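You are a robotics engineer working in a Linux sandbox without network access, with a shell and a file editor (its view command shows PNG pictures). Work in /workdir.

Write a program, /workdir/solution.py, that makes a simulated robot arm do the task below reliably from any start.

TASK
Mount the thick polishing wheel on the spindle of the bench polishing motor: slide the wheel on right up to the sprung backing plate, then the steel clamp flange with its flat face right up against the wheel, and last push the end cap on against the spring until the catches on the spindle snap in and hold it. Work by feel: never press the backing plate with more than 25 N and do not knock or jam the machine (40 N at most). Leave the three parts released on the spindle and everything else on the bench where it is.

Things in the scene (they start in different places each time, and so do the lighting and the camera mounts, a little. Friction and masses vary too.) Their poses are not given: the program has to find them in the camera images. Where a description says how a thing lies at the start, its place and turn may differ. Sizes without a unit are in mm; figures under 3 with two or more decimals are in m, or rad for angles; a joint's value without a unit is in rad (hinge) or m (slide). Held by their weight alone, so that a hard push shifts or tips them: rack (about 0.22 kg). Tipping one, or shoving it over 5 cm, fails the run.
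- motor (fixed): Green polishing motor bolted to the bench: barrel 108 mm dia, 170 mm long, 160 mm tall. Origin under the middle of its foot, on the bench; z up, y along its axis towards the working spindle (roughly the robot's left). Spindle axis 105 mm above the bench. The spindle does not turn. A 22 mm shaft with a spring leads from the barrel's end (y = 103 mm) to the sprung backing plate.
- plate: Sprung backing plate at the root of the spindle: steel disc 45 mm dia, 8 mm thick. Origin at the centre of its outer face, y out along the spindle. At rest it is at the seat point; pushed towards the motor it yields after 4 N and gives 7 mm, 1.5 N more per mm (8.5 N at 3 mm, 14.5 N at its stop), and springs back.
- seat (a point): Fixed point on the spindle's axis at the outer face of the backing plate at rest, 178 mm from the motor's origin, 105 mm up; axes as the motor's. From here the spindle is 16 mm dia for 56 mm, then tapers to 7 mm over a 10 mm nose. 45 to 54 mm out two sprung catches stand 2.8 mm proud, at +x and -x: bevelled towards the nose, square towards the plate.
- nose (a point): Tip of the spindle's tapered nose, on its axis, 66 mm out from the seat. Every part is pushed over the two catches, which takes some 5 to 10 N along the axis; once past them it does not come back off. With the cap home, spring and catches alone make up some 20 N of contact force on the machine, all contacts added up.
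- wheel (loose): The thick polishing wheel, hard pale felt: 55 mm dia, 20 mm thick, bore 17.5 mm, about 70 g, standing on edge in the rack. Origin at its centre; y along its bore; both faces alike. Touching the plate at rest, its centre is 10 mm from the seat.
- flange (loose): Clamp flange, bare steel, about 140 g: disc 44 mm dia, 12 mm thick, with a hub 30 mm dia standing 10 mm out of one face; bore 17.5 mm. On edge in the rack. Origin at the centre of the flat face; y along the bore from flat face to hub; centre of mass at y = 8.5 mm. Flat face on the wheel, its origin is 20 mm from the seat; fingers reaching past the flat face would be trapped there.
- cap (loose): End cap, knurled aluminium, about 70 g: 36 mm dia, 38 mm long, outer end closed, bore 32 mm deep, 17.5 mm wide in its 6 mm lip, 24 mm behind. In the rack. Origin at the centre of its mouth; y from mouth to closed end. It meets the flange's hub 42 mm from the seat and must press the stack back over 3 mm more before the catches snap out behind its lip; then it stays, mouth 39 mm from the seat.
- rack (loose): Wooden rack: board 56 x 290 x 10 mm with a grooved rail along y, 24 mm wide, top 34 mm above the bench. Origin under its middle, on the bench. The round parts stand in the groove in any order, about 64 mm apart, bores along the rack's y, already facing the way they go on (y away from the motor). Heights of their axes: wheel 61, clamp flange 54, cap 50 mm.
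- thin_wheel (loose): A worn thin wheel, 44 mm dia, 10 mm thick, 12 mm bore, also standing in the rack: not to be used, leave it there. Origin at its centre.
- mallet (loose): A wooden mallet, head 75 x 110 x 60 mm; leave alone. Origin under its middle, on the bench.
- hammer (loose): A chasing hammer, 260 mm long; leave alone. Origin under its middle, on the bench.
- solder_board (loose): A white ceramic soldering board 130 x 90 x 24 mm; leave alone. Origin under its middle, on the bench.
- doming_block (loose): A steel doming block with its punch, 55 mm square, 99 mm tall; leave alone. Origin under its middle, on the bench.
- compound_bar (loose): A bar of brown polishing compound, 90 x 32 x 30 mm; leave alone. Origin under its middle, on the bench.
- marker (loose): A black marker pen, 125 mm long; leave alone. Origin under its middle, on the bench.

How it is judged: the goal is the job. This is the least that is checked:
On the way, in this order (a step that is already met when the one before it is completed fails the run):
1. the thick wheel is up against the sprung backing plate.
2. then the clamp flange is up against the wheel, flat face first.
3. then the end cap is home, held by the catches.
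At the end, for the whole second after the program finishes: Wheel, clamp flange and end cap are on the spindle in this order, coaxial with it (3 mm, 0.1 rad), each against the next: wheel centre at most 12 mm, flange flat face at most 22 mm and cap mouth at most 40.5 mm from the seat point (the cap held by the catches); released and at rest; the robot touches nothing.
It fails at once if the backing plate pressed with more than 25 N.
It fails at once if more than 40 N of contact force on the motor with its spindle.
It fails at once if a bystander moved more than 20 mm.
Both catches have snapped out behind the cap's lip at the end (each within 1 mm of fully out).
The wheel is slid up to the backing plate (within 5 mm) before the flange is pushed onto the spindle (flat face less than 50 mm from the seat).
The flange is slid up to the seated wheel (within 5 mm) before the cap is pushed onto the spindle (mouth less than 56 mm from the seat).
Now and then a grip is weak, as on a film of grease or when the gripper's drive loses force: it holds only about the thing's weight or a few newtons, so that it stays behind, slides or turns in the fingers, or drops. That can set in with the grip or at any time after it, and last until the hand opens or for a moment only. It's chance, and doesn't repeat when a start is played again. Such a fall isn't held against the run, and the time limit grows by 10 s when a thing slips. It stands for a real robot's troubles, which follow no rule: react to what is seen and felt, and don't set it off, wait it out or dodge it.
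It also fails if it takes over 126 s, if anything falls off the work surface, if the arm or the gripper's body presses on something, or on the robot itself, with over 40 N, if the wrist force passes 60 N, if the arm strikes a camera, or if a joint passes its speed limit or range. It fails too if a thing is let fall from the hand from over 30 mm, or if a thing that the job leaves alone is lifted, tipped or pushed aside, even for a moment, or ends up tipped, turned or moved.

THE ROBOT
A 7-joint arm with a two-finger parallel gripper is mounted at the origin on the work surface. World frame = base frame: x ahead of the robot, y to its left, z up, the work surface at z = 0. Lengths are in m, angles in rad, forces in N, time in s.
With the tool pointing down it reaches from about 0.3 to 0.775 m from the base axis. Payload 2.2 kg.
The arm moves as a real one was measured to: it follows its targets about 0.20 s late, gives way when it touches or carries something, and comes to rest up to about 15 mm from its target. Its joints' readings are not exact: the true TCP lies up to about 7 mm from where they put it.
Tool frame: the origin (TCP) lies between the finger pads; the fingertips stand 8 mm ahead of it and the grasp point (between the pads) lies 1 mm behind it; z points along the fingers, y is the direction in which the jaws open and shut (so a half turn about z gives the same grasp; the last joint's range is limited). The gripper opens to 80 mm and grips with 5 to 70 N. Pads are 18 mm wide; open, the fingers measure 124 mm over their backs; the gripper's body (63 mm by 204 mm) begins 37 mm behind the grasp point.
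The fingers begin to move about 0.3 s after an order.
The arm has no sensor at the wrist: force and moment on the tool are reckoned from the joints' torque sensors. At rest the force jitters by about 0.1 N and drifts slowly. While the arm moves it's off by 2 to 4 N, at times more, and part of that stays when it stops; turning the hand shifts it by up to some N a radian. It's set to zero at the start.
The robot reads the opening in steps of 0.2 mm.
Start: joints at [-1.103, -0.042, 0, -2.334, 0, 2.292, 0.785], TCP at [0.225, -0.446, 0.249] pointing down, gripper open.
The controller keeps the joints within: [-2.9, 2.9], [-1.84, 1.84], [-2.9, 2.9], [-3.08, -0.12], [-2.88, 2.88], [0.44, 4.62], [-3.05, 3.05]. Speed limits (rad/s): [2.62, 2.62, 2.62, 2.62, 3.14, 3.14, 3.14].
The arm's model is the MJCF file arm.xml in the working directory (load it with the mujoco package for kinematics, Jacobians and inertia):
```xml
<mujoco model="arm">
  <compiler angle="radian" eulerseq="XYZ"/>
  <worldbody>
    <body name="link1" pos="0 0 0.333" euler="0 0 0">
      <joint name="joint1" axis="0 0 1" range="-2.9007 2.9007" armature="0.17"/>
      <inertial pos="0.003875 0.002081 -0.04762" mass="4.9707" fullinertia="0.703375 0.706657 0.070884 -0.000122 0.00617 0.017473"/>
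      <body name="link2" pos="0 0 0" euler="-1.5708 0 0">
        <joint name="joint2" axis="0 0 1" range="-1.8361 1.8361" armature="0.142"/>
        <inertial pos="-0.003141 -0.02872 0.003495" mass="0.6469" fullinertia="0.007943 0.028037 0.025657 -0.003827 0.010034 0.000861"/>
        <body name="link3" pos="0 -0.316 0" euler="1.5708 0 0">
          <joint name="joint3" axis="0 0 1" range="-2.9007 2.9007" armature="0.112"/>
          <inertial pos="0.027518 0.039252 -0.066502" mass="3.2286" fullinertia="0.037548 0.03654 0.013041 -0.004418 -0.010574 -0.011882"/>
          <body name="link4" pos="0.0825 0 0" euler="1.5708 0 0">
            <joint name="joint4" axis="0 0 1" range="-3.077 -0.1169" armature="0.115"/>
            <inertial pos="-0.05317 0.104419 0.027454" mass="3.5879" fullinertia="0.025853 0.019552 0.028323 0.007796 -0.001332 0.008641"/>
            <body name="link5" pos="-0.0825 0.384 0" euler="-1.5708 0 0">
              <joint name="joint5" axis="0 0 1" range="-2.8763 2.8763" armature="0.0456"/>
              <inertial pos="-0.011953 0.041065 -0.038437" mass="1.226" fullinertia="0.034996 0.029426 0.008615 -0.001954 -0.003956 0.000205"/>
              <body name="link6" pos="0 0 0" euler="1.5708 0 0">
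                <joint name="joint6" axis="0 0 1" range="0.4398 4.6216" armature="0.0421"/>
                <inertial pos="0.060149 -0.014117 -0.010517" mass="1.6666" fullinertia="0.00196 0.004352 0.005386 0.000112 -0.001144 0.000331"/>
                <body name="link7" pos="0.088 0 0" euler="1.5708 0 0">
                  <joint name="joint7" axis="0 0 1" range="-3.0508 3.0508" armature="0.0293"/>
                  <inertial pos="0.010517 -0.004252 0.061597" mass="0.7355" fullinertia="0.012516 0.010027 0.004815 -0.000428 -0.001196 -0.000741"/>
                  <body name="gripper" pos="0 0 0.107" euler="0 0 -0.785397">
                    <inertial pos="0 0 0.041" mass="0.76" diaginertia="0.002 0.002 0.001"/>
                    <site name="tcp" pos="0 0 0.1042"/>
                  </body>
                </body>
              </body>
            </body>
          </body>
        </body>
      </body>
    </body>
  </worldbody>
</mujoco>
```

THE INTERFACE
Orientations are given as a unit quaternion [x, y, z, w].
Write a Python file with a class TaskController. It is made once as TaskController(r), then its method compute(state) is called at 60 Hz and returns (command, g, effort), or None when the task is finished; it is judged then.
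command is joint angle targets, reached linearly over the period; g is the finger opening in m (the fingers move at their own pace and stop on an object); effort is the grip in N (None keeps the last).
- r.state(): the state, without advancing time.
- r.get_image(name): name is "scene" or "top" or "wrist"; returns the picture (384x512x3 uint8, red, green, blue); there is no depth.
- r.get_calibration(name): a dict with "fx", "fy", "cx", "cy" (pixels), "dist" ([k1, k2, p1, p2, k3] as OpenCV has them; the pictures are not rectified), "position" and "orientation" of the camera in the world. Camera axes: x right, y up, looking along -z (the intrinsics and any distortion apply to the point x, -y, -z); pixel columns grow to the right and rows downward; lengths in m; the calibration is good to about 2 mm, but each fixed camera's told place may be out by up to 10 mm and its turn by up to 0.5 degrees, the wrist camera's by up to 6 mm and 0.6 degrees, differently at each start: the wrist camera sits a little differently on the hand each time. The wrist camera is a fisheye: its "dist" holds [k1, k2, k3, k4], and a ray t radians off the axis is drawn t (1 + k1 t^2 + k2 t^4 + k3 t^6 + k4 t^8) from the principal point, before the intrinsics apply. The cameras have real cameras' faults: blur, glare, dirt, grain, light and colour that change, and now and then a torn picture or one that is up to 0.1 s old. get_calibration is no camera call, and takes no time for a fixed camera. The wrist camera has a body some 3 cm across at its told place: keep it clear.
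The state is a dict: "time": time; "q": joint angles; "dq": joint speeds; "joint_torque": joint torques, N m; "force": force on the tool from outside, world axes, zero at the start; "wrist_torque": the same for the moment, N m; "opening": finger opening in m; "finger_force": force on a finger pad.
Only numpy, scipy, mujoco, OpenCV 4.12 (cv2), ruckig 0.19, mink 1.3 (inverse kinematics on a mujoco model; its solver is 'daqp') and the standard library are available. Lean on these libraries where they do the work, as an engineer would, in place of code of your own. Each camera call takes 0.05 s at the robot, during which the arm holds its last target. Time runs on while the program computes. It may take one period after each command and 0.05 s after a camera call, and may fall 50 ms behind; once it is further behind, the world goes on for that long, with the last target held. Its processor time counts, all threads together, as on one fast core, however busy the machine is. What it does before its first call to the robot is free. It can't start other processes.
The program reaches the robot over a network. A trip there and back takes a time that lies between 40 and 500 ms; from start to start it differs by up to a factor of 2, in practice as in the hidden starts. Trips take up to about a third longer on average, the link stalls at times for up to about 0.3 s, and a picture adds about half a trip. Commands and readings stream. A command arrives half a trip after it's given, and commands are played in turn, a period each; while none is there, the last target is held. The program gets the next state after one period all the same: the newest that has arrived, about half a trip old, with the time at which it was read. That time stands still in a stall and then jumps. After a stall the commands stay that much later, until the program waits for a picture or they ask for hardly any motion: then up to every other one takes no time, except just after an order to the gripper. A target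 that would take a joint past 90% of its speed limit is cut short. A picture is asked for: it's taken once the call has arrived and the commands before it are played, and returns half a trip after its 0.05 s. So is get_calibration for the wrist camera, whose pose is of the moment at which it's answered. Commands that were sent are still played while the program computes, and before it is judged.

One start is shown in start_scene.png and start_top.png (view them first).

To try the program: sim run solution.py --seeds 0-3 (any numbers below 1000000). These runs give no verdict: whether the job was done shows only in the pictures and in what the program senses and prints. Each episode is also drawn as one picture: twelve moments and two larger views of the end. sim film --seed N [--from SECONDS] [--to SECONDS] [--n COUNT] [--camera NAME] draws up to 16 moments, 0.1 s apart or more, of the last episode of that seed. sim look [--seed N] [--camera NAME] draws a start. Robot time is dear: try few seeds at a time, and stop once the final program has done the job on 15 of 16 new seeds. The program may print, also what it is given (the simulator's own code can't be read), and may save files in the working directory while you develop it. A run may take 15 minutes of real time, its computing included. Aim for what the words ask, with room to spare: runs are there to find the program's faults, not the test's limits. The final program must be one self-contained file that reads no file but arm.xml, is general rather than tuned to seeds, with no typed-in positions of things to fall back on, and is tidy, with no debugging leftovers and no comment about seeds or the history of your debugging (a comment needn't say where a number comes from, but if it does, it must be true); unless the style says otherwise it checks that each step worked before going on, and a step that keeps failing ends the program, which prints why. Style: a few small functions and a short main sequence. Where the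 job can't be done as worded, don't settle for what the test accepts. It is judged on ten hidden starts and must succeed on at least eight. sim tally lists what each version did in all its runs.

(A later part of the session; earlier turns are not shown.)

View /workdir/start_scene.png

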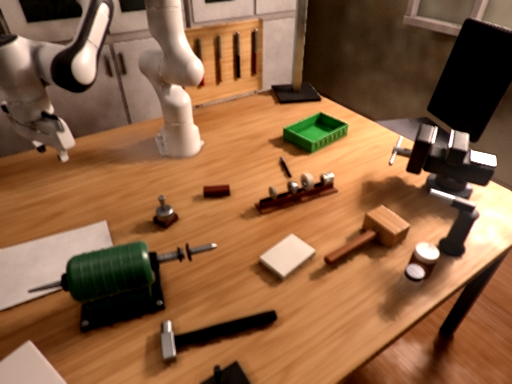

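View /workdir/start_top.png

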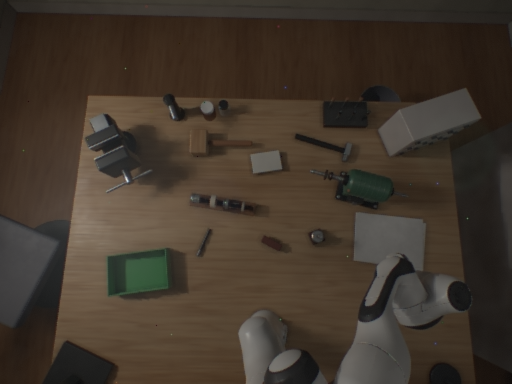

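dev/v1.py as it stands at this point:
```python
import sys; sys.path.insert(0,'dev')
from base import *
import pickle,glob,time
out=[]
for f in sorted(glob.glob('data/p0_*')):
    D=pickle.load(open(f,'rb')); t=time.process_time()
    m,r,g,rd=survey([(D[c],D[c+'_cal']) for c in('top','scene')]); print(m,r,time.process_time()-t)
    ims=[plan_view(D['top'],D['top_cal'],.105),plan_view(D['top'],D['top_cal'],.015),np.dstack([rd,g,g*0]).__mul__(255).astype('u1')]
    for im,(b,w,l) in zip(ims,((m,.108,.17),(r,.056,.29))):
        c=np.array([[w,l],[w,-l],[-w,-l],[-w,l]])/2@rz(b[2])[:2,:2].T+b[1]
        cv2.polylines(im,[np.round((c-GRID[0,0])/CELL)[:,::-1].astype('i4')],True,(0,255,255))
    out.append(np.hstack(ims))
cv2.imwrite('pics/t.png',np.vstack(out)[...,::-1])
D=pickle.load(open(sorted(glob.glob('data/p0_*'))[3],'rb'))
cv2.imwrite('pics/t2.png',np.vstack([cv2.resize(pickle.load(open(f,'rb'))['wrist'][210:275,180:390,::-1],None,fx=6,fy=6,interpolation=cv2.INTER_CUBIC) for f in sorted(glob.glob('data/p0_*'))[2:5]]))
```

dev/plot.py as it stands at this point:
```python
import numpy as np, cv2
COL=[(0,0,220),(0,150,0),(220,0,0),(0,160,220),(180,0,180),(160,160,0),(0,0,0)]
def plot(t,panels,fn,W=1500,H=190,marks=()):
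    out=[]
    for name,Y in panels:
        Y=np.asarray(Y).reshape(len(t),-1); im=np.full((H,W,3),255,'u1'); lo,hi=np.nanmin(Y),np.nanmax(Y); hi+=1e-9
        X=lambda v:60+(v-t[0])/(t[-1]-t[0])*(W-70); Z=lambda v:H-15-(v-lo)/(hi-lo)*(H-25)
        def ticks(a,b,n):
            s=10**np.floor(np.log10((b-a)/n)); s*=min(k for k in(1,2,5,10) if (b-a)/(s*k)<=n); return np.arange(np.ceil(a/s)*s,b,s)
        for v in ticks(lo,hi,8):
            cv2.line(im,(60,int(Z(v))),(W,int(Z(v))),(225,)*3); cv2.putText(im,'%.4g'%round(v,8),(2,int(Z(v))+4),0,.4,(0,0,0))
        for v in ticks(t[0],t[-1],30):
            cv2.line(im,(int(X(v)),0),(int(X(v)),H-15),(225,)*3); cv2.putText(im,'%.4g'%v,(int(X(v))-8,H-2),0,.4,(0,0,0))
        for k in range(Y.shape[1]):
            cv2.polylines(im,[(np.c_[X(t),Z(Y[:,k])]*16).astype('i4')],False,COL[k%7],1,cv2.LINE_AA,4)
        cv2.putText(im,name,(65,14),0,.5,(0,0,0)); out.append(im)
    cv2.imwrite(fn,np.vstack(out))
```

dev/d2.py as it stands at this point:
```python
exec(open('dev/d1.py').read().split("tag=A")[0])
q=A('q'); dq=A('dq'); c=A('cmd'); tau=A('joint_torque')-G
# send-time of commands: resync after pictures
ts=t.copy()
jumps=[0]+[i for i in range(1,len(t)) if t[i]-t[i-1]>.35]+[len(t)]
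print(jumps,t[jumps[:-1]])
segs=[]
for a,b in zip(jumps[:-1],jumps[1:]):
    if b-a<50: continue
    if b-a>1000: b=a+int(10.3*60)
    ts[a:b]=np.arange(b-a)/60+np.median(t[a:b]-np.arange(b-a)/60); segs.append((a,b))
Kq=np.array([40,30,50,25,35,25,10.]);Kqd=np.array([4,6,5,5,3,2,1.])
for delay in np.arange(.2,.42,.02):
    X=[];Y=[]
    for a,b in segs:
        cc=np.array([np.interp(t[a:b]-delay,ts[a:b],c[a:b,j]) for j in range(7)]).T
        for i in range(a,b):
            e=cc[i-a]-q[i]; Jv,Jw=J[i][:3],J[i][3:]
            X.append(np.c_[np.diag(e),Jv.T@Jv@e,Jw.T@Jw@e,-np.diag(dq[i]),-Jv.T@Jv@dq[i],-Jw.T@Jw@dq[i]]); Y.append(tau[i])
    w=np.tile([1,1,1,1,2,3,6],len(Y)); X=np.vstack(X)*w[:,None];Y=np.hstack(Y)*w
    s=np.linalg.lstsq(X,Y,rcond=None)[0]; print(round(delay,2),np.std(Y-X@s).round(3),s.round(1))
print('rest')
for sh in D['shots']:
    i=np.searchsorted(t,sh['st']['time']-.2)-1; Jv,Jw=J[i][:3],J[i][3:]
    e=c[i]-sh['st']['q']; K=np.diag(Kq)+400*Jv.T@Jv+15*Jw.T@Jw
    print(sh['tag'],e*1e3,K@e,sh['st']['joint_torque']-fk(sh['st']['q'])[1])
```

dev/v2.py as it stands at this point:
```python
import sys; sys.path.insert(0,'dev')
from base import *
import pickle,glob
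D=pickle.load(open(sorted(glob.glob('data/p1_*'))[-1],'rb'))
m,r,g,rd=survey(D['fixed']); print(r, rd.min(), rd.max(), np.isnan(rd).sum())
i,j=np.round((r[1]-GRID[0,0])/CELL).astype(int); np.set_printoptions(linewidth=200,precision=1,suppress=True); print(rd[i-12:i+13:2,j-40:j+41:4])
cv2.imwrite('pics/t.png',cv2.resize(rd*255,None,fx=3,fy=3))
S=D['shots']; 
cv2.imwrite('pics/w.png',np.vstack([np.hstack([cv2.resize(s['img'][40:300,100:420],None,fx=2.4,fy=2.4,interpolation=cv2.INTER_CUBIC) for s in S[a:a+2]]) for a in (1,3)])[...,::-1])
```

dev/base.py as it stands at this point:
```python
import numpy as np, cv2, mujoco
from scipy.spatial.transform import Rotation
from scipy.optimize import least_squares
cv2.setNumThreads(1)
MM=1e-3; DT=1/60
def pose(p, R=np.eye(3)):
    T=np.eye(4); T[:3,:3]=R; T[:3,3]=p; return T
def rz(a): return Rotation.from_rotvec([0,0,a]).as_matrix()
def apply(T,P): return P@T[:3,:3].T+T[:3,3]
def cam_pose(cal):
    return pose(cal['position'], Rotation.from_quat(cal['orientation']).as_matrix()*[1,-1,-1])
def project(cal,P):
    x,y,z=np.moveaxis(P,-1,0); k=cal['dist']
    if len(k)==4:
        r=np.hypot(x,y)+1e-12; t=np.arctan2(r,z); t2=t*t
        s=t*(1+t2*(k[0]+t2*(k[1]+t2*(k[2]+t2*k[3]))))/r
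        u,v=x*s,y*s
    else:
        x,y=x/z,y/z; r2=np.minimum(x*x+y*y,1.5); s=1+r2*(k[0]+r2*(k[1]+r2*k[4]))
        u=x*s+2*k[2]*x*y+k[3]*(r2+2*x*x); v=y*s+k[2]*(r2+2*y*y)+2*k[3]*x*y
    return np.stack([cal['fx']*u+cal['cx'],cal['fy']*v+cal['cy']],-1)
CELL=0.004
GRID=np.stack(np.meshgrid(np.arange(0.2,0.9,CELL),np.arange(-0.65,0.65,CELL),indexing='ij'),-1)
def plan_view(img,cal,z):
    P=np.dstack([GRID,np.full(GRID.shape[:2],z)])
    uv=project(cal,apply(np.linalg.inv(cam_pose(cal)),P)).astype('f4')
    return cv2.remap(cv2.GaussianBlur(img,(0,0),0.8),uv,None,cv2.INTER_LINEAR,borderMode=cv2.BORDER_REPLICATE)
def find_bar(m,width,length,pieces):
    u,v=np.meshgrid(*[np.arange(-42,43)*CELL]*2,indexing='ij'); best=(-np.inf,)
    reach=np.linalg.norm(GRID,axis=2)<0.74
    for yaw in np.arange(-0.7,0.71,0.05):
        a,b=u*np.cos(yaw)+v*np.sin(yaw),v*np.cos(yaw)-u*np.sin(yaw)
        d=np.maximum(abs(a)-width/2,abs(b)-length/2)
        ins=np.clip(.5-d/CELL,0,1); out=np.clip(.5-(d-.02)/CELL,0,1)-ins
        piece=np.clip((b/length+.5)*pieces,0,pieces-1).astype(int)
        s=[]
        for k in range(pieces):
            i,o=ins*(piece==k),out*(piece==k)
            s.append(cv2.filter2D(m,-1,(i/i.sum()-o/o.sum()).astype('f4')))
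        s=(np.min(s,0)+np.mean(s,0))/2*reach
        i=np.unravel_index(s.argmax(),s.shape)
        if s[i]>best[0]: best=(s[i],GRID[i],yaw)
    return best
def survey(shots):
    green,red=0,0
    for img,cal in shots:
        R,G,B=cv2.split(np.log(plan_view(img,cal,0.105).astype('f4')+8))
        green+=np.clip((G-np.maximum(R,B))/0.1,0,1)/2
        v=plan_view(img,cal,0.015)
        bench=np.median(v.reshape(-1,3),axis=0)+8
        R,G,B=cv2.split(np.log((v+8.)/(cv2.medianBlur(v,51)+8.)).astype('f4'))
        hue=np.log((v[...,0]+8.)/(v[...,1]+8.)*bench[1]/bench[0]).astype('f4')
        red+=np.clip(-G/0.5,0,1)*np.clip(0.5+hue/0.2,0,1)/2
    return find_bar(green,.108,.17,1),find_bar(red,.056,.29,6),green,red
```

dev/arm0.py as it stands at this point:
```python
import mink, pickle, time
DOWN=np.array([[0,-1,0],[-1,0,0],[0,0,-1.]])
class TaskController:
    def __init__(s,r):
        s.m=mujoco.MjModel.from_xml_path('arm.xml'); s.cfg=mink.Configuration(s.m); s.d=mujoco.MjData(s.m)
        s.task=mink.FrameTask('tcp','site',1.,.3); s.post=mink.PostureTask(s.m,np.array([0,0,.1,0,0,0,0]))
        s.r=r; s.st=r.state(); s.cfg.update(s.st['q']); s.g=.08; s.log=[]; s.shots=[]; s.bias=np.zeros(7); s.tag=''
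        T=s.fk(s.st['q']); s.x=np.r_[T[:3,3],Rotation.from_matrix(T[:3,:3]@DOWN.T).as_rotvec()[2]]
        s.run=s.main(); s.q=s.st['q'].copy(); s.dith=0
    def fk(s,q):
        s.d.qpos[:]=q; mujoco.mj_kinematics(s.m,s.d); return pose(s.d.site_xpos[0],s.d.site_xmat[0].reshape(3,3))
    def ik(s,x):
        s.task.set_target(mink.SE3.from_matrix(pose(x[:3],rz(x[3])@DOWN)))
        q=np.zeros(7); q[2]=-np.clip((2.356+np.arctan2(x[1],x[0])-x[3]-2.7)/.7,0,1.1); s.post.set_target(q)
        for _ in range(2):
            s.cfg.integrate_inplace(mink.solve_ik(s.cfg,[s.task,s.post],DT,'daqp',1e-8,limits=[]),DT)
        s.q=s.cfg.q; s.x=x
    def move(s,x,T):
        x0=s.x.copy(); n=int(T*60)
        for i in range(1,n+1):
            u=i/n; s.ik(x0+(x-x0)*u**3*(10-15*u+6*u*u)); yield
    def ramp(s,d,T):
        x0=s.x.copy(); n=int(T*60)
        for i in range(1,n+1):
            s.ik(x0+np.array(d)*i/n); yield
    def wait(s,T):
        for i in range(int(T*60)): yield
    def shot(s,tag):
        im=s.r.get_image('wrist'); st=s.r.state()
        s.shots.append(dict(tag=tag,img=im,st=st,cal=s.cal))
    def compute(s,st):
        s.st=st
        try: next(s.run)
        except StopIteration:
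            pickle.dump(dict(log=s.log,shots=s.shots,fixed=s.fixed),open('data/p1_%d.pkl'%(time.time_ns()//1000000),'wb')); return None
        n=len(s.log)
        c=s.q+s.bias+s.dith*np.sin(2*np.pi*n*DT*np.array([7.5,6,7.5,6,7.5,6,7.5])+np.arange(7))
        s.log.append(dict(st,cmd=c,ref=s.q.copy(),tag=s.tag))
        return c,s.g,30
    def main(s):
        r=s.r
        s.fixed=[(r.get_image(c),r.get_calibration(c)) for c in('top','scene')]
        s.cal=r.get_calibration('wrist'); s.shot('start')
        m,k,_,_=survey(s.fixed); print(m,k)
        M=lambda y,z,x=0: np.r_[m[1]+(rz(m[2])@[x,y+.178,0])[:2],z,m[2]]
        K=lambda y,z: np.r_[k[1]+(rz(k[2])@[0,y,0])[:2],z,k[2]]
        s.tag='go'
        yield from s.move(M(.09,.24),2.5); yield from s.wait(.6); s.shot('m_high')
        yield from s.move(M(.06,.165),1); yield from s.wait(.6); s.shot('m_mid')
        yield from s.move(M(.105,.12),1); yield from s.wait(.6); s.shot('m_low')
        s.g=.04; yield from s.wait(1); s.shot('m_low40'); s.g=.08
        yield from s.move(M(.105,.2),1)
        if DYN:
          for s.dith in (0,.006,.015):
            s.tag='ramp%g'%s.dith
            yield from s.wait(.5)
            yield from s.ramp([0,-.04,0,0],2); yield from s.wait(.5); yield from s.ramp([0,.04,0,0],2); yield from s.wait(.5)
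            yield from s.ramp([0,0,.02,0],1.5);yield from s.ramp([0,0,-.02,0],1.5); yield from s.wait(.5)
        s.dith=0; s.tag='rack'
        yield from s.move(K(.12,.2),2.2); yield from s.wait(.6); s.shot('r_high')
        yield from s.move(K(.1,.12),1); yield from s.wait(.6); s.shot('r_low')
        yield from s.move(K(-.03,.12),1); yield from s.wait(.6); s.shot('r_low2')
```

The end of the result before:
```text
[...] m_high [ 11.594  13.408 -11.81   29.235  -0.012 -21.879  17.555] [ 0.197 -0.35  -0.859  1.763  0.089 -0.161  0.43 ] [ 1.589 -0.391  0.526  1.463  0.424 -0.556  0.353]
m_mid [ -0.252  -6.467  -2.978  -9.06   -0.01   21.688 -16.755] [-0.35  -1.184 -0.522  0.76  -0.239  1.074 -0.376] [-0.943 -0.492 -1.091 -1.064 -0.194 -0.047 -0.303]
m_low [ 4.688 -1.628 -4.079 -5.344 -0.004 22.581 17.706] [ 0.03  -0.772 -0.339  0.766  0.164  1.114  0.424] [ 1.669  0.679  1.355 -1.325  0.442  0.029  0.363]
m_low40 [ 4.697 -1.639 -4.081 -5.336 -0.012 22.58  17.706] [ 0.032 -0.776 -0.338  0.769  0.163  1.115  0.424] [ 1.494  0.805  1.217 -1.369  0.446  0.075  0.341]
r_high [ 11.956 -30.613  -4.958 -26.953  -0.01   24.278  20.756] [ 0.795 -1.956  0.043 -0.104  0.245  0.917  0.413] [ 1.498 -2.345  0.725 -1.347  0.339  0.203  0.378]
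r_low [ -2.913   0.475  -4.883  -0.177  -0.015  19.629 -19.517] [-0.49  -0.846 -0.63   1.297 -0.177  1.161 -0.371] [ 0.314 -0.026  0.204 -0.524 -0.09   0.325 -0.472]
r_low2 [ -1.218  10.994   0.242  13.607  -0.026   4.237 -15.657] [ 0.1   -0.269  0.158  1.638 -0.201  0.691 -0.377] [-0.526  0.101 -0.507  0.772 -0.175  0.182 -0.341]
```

```bash
cd /workdir; cat > dev/d3.py <<'E'
exec(open('dev/d2.py').read().split("for delay in")[0])
from multiprocessing import Pool
m.opt.timestep=1/240; m.opt.gravity[:]=0; m.opt.integrator=3; m.dof_solimp[:,:2]=[.999,.9999]; m.dof_solref[:,0]=.01
J6=np.zeros((6,7))
def sim(p):
    kq=Kq*np.exp(p[:7]); kx=np.r_[[400*np.exp(p[7])]*3,[15*np.exp(p[8])]*3]; kd=Kqd*np.exp(p[9:16]); dx=np.r_[[37*np.exp(p[16])]*3,[2*np.exp(p[17])]*3]
    m.dof_frictionloss[:]=np.array([1,1,.7,1,.5,.5,.4])*np.exp(p[18:25]); m.dof_damping[:]=kd; out=[]
    for n,(a,b) in enumerate(segs):
        mujoco.mj_resetData(m,d); d.qpos[:]=q[a]; tt=np.arange(t[a],t[b-1],1/240); Q=[]
        cc=np.array([np.interp(tt-.3-p[32+n]*.1,ts[a:b],c[a:b,j]) for j in range(7)]).T
        for k in range(len(tt)):
            mujoco.mj_step1(m,d); mujoco.mj_jacSite(m,d,J6[:3],J6[3:],0); e=cc[k]-d.qpos
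            d.qfrc_applied[:]=kq*e+J6.T@(kx*(J6@e)-dx*(J6@d.qvel))+d.qfrc_bias+p[25:32]
            mujoco.mj_step2(m,d); Q.append(d.qpos.copy())
        Q=np.array(Q); out.append(np.array([np.interp(t[a:b],tt,Q[:,j]) for j in range(7)]).T-q[a:b])
    return np.vstack(out)
def res(p): return np.r_[sim(p)[::3].ravel()*1e3,p*3]
pool=Pool(4)
def jac(p):
    R=pool.map(res,[p]+[p+.01*e for e in np.eye(len(p))]); return (np.array(R[1:])-R[0]).T/.01
s=least_squares(res,np.zeros(32+len(segs)),jac,loss='soft_l1',f_scale=2,max_nfev=25); p=s.x
print('kq',Kq*np.exp(p[:7]),'kx',400*np.exp(p[7]),15*np.exp(p[8]),'kd',Kqd*np.exp(p[9:16]),37*np.exp(p[16]),2*np.exp(p[17]))
print('f',np.array([1,1,.7,1,.5,.5,.4])*np.exp(p[18:25]),'b',p[25:32],'delay',.3+.1*p[32:])
E=sim(p); print(E.std(0)*1e3); plot(np.arange(len(E))/60,[('e',E*1e3)],'pics/t.png',H=400)
E
time OMP_NUM_THREADS=1 python dev/d3.py
```

```text
[0, 1, 187, 283, 379, 439, 2287, 2383, 2478] [ 0.     2.258  5.767  7.817  9.842 11.275 42.483 44.492]
kq [44.74  37.462 71.61  23.778 35.014 35.711  7.593] kx 327.7549180584847 15.927426733326563 kd [6.595 8.51  8.356 5.739 3.    3.825 1.11 ] 32.132533699832614 2.2023950242547783
f [0.662 1.226 0.557 0.821 0.493 0.917 0.371] b [-0.016  1.253  0.349 -0.639 -0.156 -0.392 -0.026] delay [0.352 0.346 0.338 0.3   0.333 0.333 0.339]
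[0.588 0.59  0.544 0.634 0.04  0.786 0.38 ]

real	0m27.149s
user	1m28.598s
sys	0m0.207s
```

```bash
cd /workdir; python - <<'E'
s=open('dev/base.py').read()
s=s[:s.index('def find_bar')]+'''def find_bar(evidence,width,length,pieces,allowed):
    best=(-np.inf,); size=evidence.shape[::-1]; step=length/pieces/CELL; side=(width/2+0.014)/CELL
    inner=cv2.boxFilter
    for yaw in np.arange(-0.7,0.71,0.035):
        M=cv2.getRotationMatrix2D((size[0]/2,size[1]/2+60),-np.degrees(yaw),1); M[1,2]+=60
        M=cv2.getRotationMatrix2D((size[0]/2,size[1]/2),-np.degrees(yaw),1); M[1,2]+=80
        m=cv2.warpAffine(evidence,M,(size[0],size[1]+160))
        inside=cv2.blur(m,(round(step)|1,round(width/CELL-1)|1)); rim=cv2.blur(m,(round(step)|1,5))
        contrast=inside-(np.roll(rim,round(side),0)+np.roll(rim,-round(side),0))/2
        along=[np.roll(contrast,round((k-(pieces-1)/2)*step),1) for k in range(pieces)]
        ends=cv2.blur(m,(5,round(width/CELL-1)|1)); n=round(length/2/CELL+3)
        s=(np.min(along,0)+np.mean(along,0))/2-(np.roll(ends,n,1)+np.roll(ends,-n,1))*0.15
        s=cv2.warpAffine(s,M,size,flags=cv2.INTER_LINEAR|cv2.WARP_INVERSE_MAP)*allowed
        i=np.unravel_index(s.argmax(),s.shape)
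        if s[i]>best[0]: best=(s[i],GRID[i],yaw)
    return best
def survey(shots):
    green,red=0,0
    for img,cal in shots:
        R,G,B=cv2.split(np.log(plan_view(img,cal,0.105).astype('f4')+8))
        green+=np.clip((G-np.maximum(R,B))/0.1,0,1)/2
        v=plan_view(img,cal,0.015)
        bench=np.median(v.reshape(-1,3),axis=0)+8
        R,G,B=cv2.split(np.log((v+8.)/(cv2.medianBlur(v,51)+8.)).astype('f4'))
        hue=np.log((v[...,0]+8.)/(v[...,1]+8.)*bench[1]/bench[0]).astype('f4')
        red+=np.clip(-G/0.6,0,1)*np.clip(0.6+hue/0.3,0,1)/2
    reach=np.linalg.norm(GRID,axis=2)<0.74
    m=find_bar(green,.108,.17,2,reach)
    ahead=(GRID-m[1])@rz(m[2])[:2,1]>0.33
    k=find_bar(red,.056,.29,6,reach&ahead)
    if DEBUG: print('   runner-up',find_bar(red,.056,.29,6,reach&ahead&(np.linalg.norm(GRID-k[1],axis=2)>.13)),find_bar(green,.108,.17,2,reach&(np.linalg.norm(GRID-m[1],axis=2)>.13)))
    return m,k,green,red
DEBUG=0
'''
open('dev/base.py','w').write(s)
s=open('dev/v1.py').read().replace("out=[]","out=[]; import base; base.DEBUG=1"); open('dev/v1.py','w').write(s)
E
python dev/v1.py | sed 's/np.float..//g'
```

```text
   runner-up ((0.107039325), array([0.448, 0.054]), (-0.7)) ((0.4482501), array([0.256, 0.466]), (0.1400000000000008))
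((0.4851069), array([ 0.564, -0.27 ]), (0.17500000000000082)) ((0.3313956), array([0.508, 0.226]), (-0.1749999999999995)) 0.6516463339999998
   runner-up ((0.053192895), array([0.576, 0.166]), (0.7000000000000013)) ((0.46934536), array([0.252, 0.47 ]), (6.661338147750939e-16))
((0.6240547), array([ 0.624, -0.222]), (0.24500000000000088)) ((0.21098776), array([0.544, 0.33 ]), (-0.034999999999999365)) 0.6595563040000001
   runner-up ((0.0), array([ 0.2 , -0.65]), (-0.7)) ((0.38238868), array([ 0.588, -0.382]), (-0.20999999999999952))
((0.5052889), array([0.256, 0.494]), (6.661338147750939e-16)) ((0.0), array([ 0.2 , -0.65]), (-0.7)) 0.5117922839999998
   runner-up ((0.20551372), array([0.444, 0.066]), (-0.48999999999999977)) ((0.39970565), array([0.252, 0.462]), (6.661338147750939e-16))
((0.6394936), array([ 0.544, -0.362]), (6.661338147750939e-16)) ((0.3176644), array([0.492, 0.234]), (-0.20999999999999952)) 0.44530895699999995
   runner-up ((0.093459815), array([0.288, 0.454]), (-0.13999999999999946)) ((0.52486753), array([0.252, 0.47 ]), (6.661338147750939e-16))
((0.52781713), array([ 0.556, -0.27 ]), (-0.20999999999999952)) ((0.4229509), array([0.476, 0.274]), (-0.20999999999999952)) 0.6007237539999997
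   runner-up ((0.0), array([ 0.2 , -0.65]), (-0.7)) ((0.447174), array([ 0.536, -0.266]), (-0.10499999999999943))
((0.5088106), array([0.256, 0.462]), (6.661338147750939e-16)) ((0.0), array([ 0.2 , -0.65]), (-0.7)) 0.6030270439999992
```

```bash
cd /workdir; python - <<'E'
s=open('dev/base.py').read()
s=s.replace("np.clip((G-np.maximum(R,B))/0.1,0,1)/2","np.clip((G-R+0.05)/0.25,0,1)/2")
s=s.replace("    m=find_bar(green,.108,.17,2,reach)","    room=reach&(np.linalg.norm(GRID+[0,.35],axis=2)<0.74)\n    m=find_bar(green,.108,.17,2,room)").replace("2,reach&(np","2,room&(np")
open('dev/base.py','w').write(s)
s=open('dev/arm0.py').read()
s=s.replace("        c=s.q+s.bias+","""        s.slide=np.clip(s.slide+(s.q-s.qp)/.001,-1,1); s.qp=s.q.copy()
        J=s.cfg.get_frame_jacobian('tcp','site')
        K=np.diag([40,30,50,25,35,25,10])+J.T@np.diag([400]*3+[15]*3)@J
        s.bias=np.linalg.solve(K,s.slide*np.array([.6,1.1,.5,.8,.45,.7,.38]))
        c=s.q+s.bias+""").replace("s.dith=0\n","s.dith=0; s.slide=np.zeros(7); s.qp=s.q.copy()\n",1)
s=s[:s.index("        yield from s.move(M(.09")]+'''        yield from s.move(M(.09,.2),2); yield from s.move(M(.10,.125),.9); yield from s.wait(.4); s.shot('m_low')
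        yield from s.move(M(.11,.17),.6)
        yield from s.move(K(.09,.15),2); yield from s.wait(.4); s.shot('r_high')
        yield from s.move(K(.10,.115),.7); yield from s.wait(.4); s.shot('r_low')
        yield from s.move(K(-.03,.115),1); yield from s.wait(.4); s.shot('r_low2')
'''
open('dev/arm0.py','w').write(s.replace('p1_','p2_'))
E
python dev/v1.py | sed 's/np.float..//g'; cat dev/base.py dev/arm0.py > dev/probe2.py; time sim run dev/probe2.py --seeds 0,6-10 | sed 's/np.float..//g'
```

```text
   runner-up ((0.107039325), array([0.448, 0.054]), (-0.7)) ((0.050296165), array([ 0.436, -0.594]), (6.661338147750939e-16))
((0.46594733), array([ 0.564, -0.27 ]), (0.17500000000000082)) ((0.3313956), array([0.508, 0.226]), (-0.1749999999999995)) 0.45515429500000004
   runner-up ((0.053192895), array([0.576, 0.166]), (0.7000000000000013)) ((0.057963997), array([ 0.632, -0.006]), (6.661338147750939e-16))
((0.5715312), array([ 0.624, -0.222]), (0.24500000000000088)) ((0.21098776), array([0.544, 0.33 ]), (-0.034999999999999365)) 0.45797220799999994
   runner-up ((0.103812434), array([0.44 , 0.042]), (-0.2799999999999996)) ((0.062278345), array([ 0.656, -0.01 ]), (0.6650000000000011))
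((0.35922882), array([ 0.588, -0.382]), (-0.20999999999999952)) ((0.321845), array([0.56 , 0.234]), (0.07000000000000073)) 0.4371879719999998
   runner-up ((0.20551372), array([0.444, 0.066]), (-0.48999999999999977)) ((0.036247756), array([ 0.396, -0.586]), (-0.1749999999999995))
((0.6085262), array([ 0.54 , -0.358]), (0.07000000000000073)) ((0.3176644), array([0.492, 0.234]), (-0.20999999999999952)) 0.43080240299999994
   runner-up ((0.093459815), array([0.288, 0.454]), (-0.13999999999999946)) ((0.037713308), array([ 0.664, -0.026]), (-0.1749999999999995))
((0.5294794), array([ 0.56, -0.27]), (-0.20999999999999952)) ((0.4229509), array([0.476, 0.274]), (-0.20999999999999952)) 0.4546245
   runner-up ((0.20154871), array([0.712, 0.198]), (0.350000000000001)) ((0.11288359), array([ 0.668, -0.034]), (6.661338147750939e-16))
((0.38558084), array([ 0.528, -0.266]), (-0.1749999999999995)) ((0.34052235), array([0.42 , 0.282]), (-0.3149999999999996)) 0.4247156150000002
seed 0: ran (13.39 s, 0.15 s of it while the program computed)
  peaks (forces smoothed over 0.04 s; joint_speed as a share of its limit): {'wrist_N': 1.47, 'joint_speed': 0.49}
  printed:
    ((0.35922882), array([ 0.588, -0.382]), (-0.20999999999999952)) ((0.321845), array([0.56 , 0.234]), (0.07000000000000073))
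seed 6: ran (12.96 s, 0.16 s of it while the program computed)
  peaks (forces smoothed over 0.04 s; joint_speed as a share of its limit): {'wrist_N': 1.46, 'joint_speed': 0.59}
  printed:
    ((0.59655505), array([ 0.532, -0.286]), (6.661338147750939e-16)) ((0.38760656), array([0.532, 0.306]), (-0.1749999999999995))
seed 7: ran (13.85 s, 0.28 s of it while the program computed)
  peaks (forces smoothed over 0.04 s; joint_speed as a share of its limit): {'wrist_N': 1.84, 'joint_speed': 0.54}
  printed:
    ((0.4912084), array([ 0.608, -0.266]), (-0.13999999999999946)) ((0.40744022), array([0.556, 0.25 ]), (0.21000000000000085))
seed 8: ran (13.0 s, 0.17 s of it while the program computed)
  peaks (forces smoothed over 0.04 s; joint_speed as a share of its limit): {'wrist_N': 3.84, 'joint_speed': 0.55}
  printed:
    ((0.60769963), array([ 0.508, -0.21 ]), (0.1400000000000008)) ((0.25759554), array([0.512, 0.286]), (6.661338147750939e-16))
seed 9: ran (14.4 s, 0.09 s of it while the program computed)
  peaks (forces smoothed over 0.04 s; joint_speed as a share of its limit): {'wrist_N': 1.23, 'joint_speed': 0.43}
  printed:
    ((0.4092511), array([ 0.568, -0.298]), (0.17500000000000082)) ((0.41157472), array([0.508, 0.314]), (0.24500000000000088))
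seed 10: ran (14.51 s, 0.16 s of it while the program computed)
  peaks (forces smoothed over 0.04 s; joint_speed as a share of its limit): {'wrist_N': 1.43, 'joint_speed': 0.53}
  printed:
    ((0.58639777), array([ 0.548, -0.266]), (-0.10499999999999943)) ((0.38948095), array([0.48 , 0.278]), (0.21000000000000085))
seed 0 drawn, picture: /workdir/pics/film_13_0.png
seed 6 drawn, picture: /workdir/pics/film_13_6.png
seed 7 drawn, picture: /workdir/pics/film_13_7.png
seed 8 drawn, picture: /workdir/pics/film_13_8.png
seed 9 drawn, picture: /workdir/pics/film_13_9.png
seed 10 drawn, picture: /workdir/pics/film_13_10.png
6 run

real	1m2.420s
user	0m0.026s
sys	0m0.010s
```

```bash
cd /workdir; cat > dev/v3.py <<'E'
import sys; sys.path.insert(0,'dev')
from base import *
import pickle,glob
Ds=[pickle.load(open(f,'rb')) for f in sorted(glob.glob('data/p2_*'))]
z=lambda s:cv2.resize(s['img'][70:275,200:330],None,fx=2.4,fy=2.4,interpolation=cv2.INTER_CUBIC)
cv2.imwrite('pics/w.png',np.vstack([np.hstack([z(D['shots'][k]) for D in Ds]) for k in (1,2,3)])[...,::-1])
m=mujoco.MjModel.from_xml_path('arm.xml'); d=mujoco.MjData(m)
def fk(q):
    d.qpos[:]=q; mujoco.mj_kinematics(m,d); return pose(d.site_xpos[0],d.site_xmat[0].reshape(3,3))
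np.set_printoptions(linewidth=200,precision=1,suppress=True)
for D in Ds:
    L=D['log']; t=np.array([l['time'] for l in L])
    for s in D['shots'][1:]:
        i=np.searchsorted(t,s['st']['time']-.15)-1; a,b=fk(s['st']['q']),fk(L[i]['ref'])
        print(s['tag'],(a-b)[:3,3]*1e3,Rotation.from_matrix(a[:3,:3]@b[:3,:3].T).as_rotvec()*1e3,(s['st']['q']-L[i]['ref'])*1e3, abs(s['st']['dq']).max().round(3))
E
python dev/v3.py
```

View /workdir/pics/w.png

```text
m_low [-2.8  1.6 -7.3] [3.5 6.9 2.2] [-2.6  7.9  4.3 -6.7  0.   7.3 -1.2] 0.004
r_high [-0.5 -2.6 -3.1] [-15.7   3.7   1.1] [ -5.1   5.    4.5   2.1 -18.9  -7.   11.2] 0.005
r_low [-0.7 -3.2 -4.4] [-12.5   3.6   4.5] [ -8.6   5.3   7.3  -1.2 -17.8  -1.3   6.1] 0.004
r_low2 [-0.1 -0.5 -3.6] [11.2  8.4 -2.8] [-10.8   7.9   8.    2.7  16.2   1.  -13.7] 0.004
m_low [-3.5  0.7 -7.2] [1.9 8.1 2. ] [-5.5 10.7  6.3 -6.3  0.   8.8 -1.6] 0.003
r_high [-1.1 -2.7 -2.8] [-15.1   5.5   3.5] [ -5.9   1.2   6.9  -0.  -18.   -5.9   6.6] 0.003
r_low [-1.2 -3.1 -4. ] [-12.6   5.    3.5] [ -8.4   0.3  10.6  -3.  -17.9   0.    5.2] 0.006
r_low2 [ 0.4 -1.1 -2.9] [ 8.4  6.8 -4.2] [ -7.8   6.    4.2   2.5  18.1  -0.8 -13.5] 0.009
m_low [-4.  -0.2 -7. ] [0.1 9.  2. ] [-7.6 11.4  8.  -7.1  0.   9.6 -1.8] 0.004
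r_high [-0.2 -2.9 -3. ] [-15.3   4.1   4.3] [ -7.9   4.    6.8   1.9 -18.1  -7.    6.6] 0.004
r_low [-0.7 -3.3 -4.2] [-13.4   3.2   4.4] [ -8.8   3.6   8.4  -2.  -17.7  -0.9   6. ] 0.002
r_low2 [-0.1 -0.9 -3.3] [ 9.   8.4 -1.1] [-10.    6.4   7.1   1.4  17.9   1.  -16.9] 0.005
m_low [-3.6  0.8 -7.4] [2.8 8.2 2. ] [-4.3  7.4  5.5 -8.1  0.   7.4 -1.6] 0.003
r_high [-0.6 -1.9 -3.3] [-8.   7.3 -0.9] [-5.8  5.7  4.6  2.4 -7.1 -7.1  4.2] 0.003
r_low [-0.4 -3.  -4.8] [-12.4   2.4   5.5] [ -8.    7.1   6.4  -0.3 -18.6  -1.1   6. ] 0.003
r_low2 [ 0.7 -2.  -3.8] [ 2.9  5.6 -3.4] [-6.   8.8  1.7  3.6  6.5  1.  -6.2] 0.016
m_low [-2.8  0.7 -6.7] [2.  7.7 2. ] [-5.6 11.2  6.3 -4.2  0.   7.7 -1.6] 0.004
r_high [ 0.2 -2.9 -3.2] [-15.8   1.4   2.8] [ -5.9   5.4   4.5   2.3 -18.5  -7.    8.7] 0.002
r_low [ 0.  -3.5 -4.5] [-12.9   1.4   4.4] [ -9.    5.8   7.   -1.2 -17.8  -1.    5.9] 0.005
r_low2 [-0.1 -0.6 -3.6] [ 8.7  9.6 -3.6] [ -9.    7.7   6.2   2.2  16.3   1.2 -12.9] 0.003
m_low [-3.3  0.2 -4.2] [2.2 7.1 1.6] [-6.1  3.   6.1 -7.1  0.   3.1 -2. ] 0.003
r_high [ 0.4 -2.7 -3.3] [-15.9   2.    1.7] [ -6.9   6.4   5.    3.2 -19.   -7.3  10.6] 0.005
r_low [-0.  -3.4 -4.5] [-13.3   2.    4.7] [ -9.2   6.8   6.6  -0.4 -17.9  -1.4   6.3] 0.002
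r_low2 [-0.2 -0.8 -3.4] [ 7.8  9.  -2.9] [ -9.6   7.6   6.8   1.7  16.2   1.5 -13.9] 0.003
```

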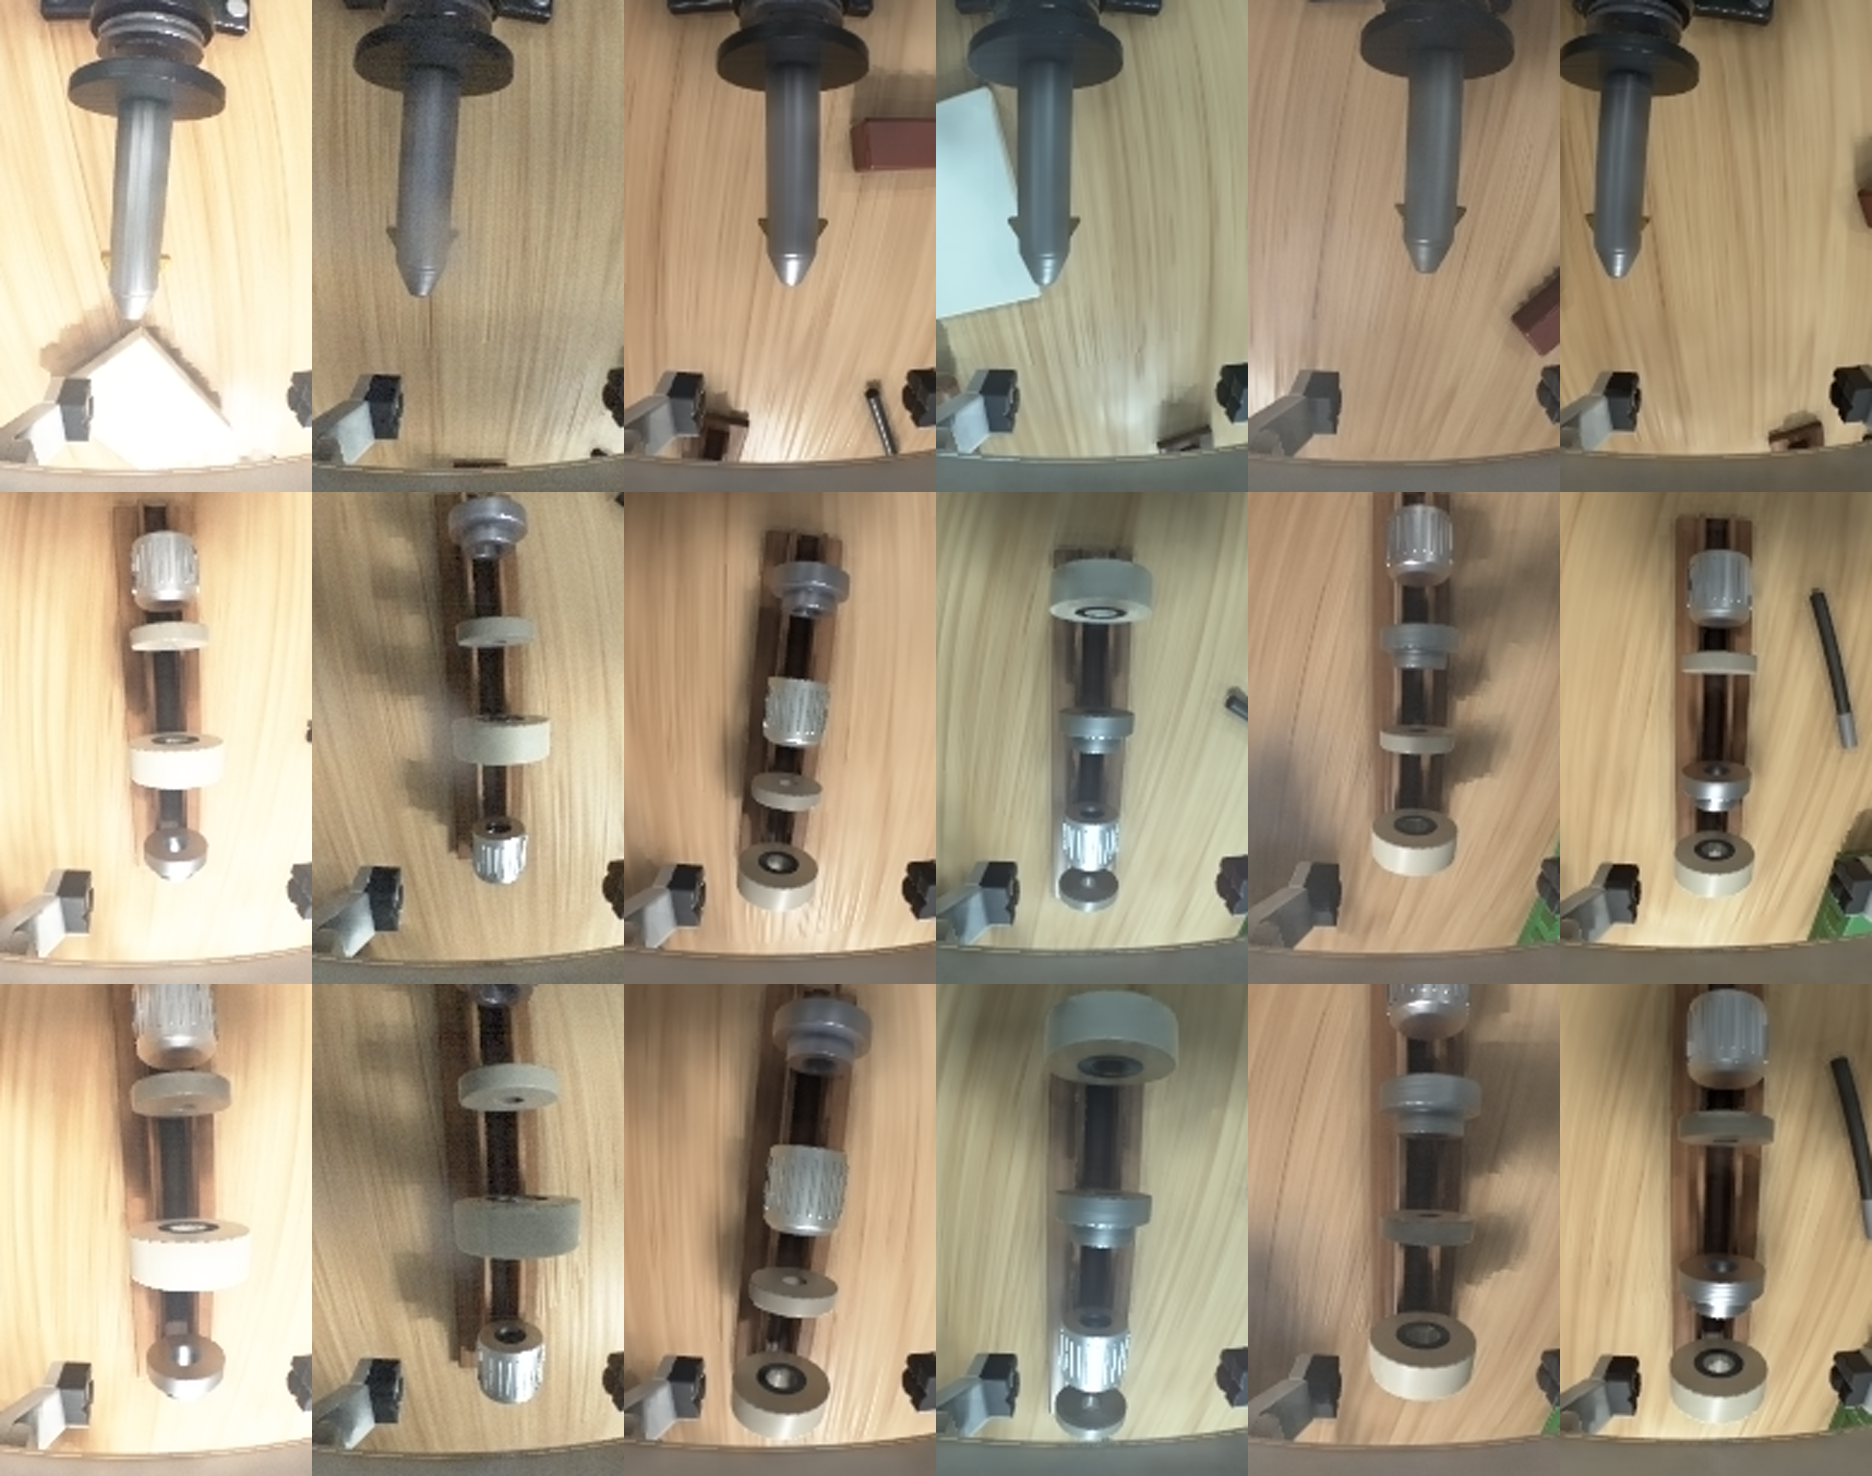

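```bash
cd /workdir; cat > dev/d4.py <<'E'
import sys; sys.path.insert(0,'dev')
from base import *; from plot import plot
import pickle,glob
from multiprocessing import Pool
np.set_printoptions(linewidth=200,precision=3,suppress=True)
m=mujoco.MjModel.from_xml_path('arm.xml'); d=mujoco.MjData(m)
segs=[]
for f in sorted(glob.glob('data/p1_*'))+sorted(glob.glob('data/p2_*'))[:4]:
    L=pickle.load(open(f,'rb'))['log']; A=lambda k:np.array([l[k] for l in L]); t,q,c=A('time'),A('q'),A('cmd')
    jumps=[0]+[i for i in range(1,len(t)) if t[i]-t[i-1]>.3]+[len(t)]
    for a,b in zip(jumps[:-1],jumps[1:]):
        if b-a<50: continue
        if b-a>1000: b=a+int(10.3*60)
        if np.diff(t[a:b]).max()>.07: continue
        ts=np.arange(b-a)/60+np.median(t[a:b]-np.arange(b-a)/60); segs.append((t[a:b],ts,q[a:b],c[a:b]))
print(len(segs))
Kq=np.array([40,30,50,25,35,25,10.]);Kqd=np.array([4,6,5,5,3,2,1.])
m.opt.timestep=1/240; m.opt.integrator=3; m.dof_solimp[:,:2]=[.999,.9999]; m.dof_solref[:,0]=.01
J6=np.zeros((6,7)); N=42
def one(p,n):
    kq=Kq*np.exp(p[:7]); kx=np.r_[[400*np.exp(p[7])]*3,[15*np.exp(p[8])]*3]; kd=Kqd*np.exp(p[9:16]); dx=np.r_[[37*np.exp(p[16])]*3,[2*np.exp(p[17])]*3]
    f=np.array([1,1,.7,1,.5,.5,.4])*np.exp(p[18:25]); m.dof_damping[:]=kd
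    t,ts,q,c=segs[n]
    mujoco.mj_resetData(m,d); d.qpos[:]=q[0]; tt=np.arange(t[0],t[-1],1/240); Q=[]
    cc=np.array([np.interp(tt-.3-p[N+n]*.3,ts,c[:,j]) for j in range(7)]).T
    for k in range(len(tt)):
        m.dof_frictionloss[:]=np.maximum(f+p[35:42]*.03*abs(d.qfrc_bias),.01)
        mujoco.mj_step1(m,d); mujoco.mj_jacSite(m,d,J6[:3],J6[3:],0); e=cc[k]-d.qpos
        d.qfrc_applied[:]=kq*e+J6.T@(kx*(J6@e)-dx*(J6@d.qvel)+np.r_[0,0,p[32]*3,d.site_xmat[0].reshape(3,3)@[p[33]*.3,p[34]*.3,0]])+d.qfrc_bias+p[25:32]*.3
        mujoco.mj_step2(m,d); Q.append(d.qpos.copy())
    Q=np.array(Q); return np.array([np.interp(t,tt,Q[:,j]) for j in range(7)]).T-q
def sim(p): return [one(p,n) for n in range(len(segs))]
W=np.r_[[20]*9,[3]*(N-9),[.5]*len(segs)]
def res(p): return np.r_[np.vstack([e[::3] for e in sim(p)]).ravel()*1e3,p*W]
pool=Pool(4); own=np.concatenate([np.full(len(s[0][::3])*7,n) for n,s in enumerate(segs)])
def jac(p):
    E=np.eye(len(p)); R=pool.map(res,[p]+[p+.01*e for e in E[:N]]+[p+.01*E[N:].sum(0)]); G=(np.array(R[1:])-R[0]).T/.01
    return np.vstack([np.c_[G[:len(own),:N],G[:len(own),N:]*(own[:,None]==np.arange(len(segs)))],np.diag(W)])
s=least_squares(res,np.zeros(N+len(segs)),jac,loss='soft_l1',f_scale=1,max_nfev=30); p=s.x
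print('kq',Kq*np.exp(p[:7]),'kx',400*np.exp(p[7]),15*np.exp(p[8]),'kd',Kqd*np.exp(p[9:16]),37*np.exp(p[16]),2*np.exp(p[17]))
print('f',np.array([1,1,.7,1,.5,.5,.4])*np.exp(p[18:25]),'f1',p[35:42]*.03,'b',p[25:32]*.3,'load',p[32:35]*[3,.3,.3],'delay',.3+.3*p[N:])
E=np.vstack(sim(p)); print(E.std(0)*1e3); plot(np.arange(len(E))/60,[('e',E*1e3)],'pics/t.png',H=400)
E
time OMP_NUM_THREADS=1 python dev/d4.py
```

```text
18
kq [45.455 30.988 54.258 29.166 49.623 50.752 13.887] kx 430.5910572091158 19.531883671379635 kd [6.163 7.712 6.604 6.649 5.039 4.791 1.798] 41.71046634837714 2.679135592653302
f [0.732 0.316 0.654 0.338 1.853 1.238 0.525] f1 [-0.003  0.025  0.033  0.033 -0.     0.001  0.   ] b [-0.119  0.527  0.177  0.027 -0.025  0.133 -0.038] load [-0.68  -0.621  0.018] delay [0.36  0.362 0.355 0.3   0.353 0.36  0.352 0.37  0.36  0.305 0.305 0.32  0.306 0.319 0.301 0.392 0.382 0.379]
[1.809 1.468 0.629 1.571 0.826 1.498 1.471]

real	2m39.011s
user	9m12.430s
sys	0m0.251s
```

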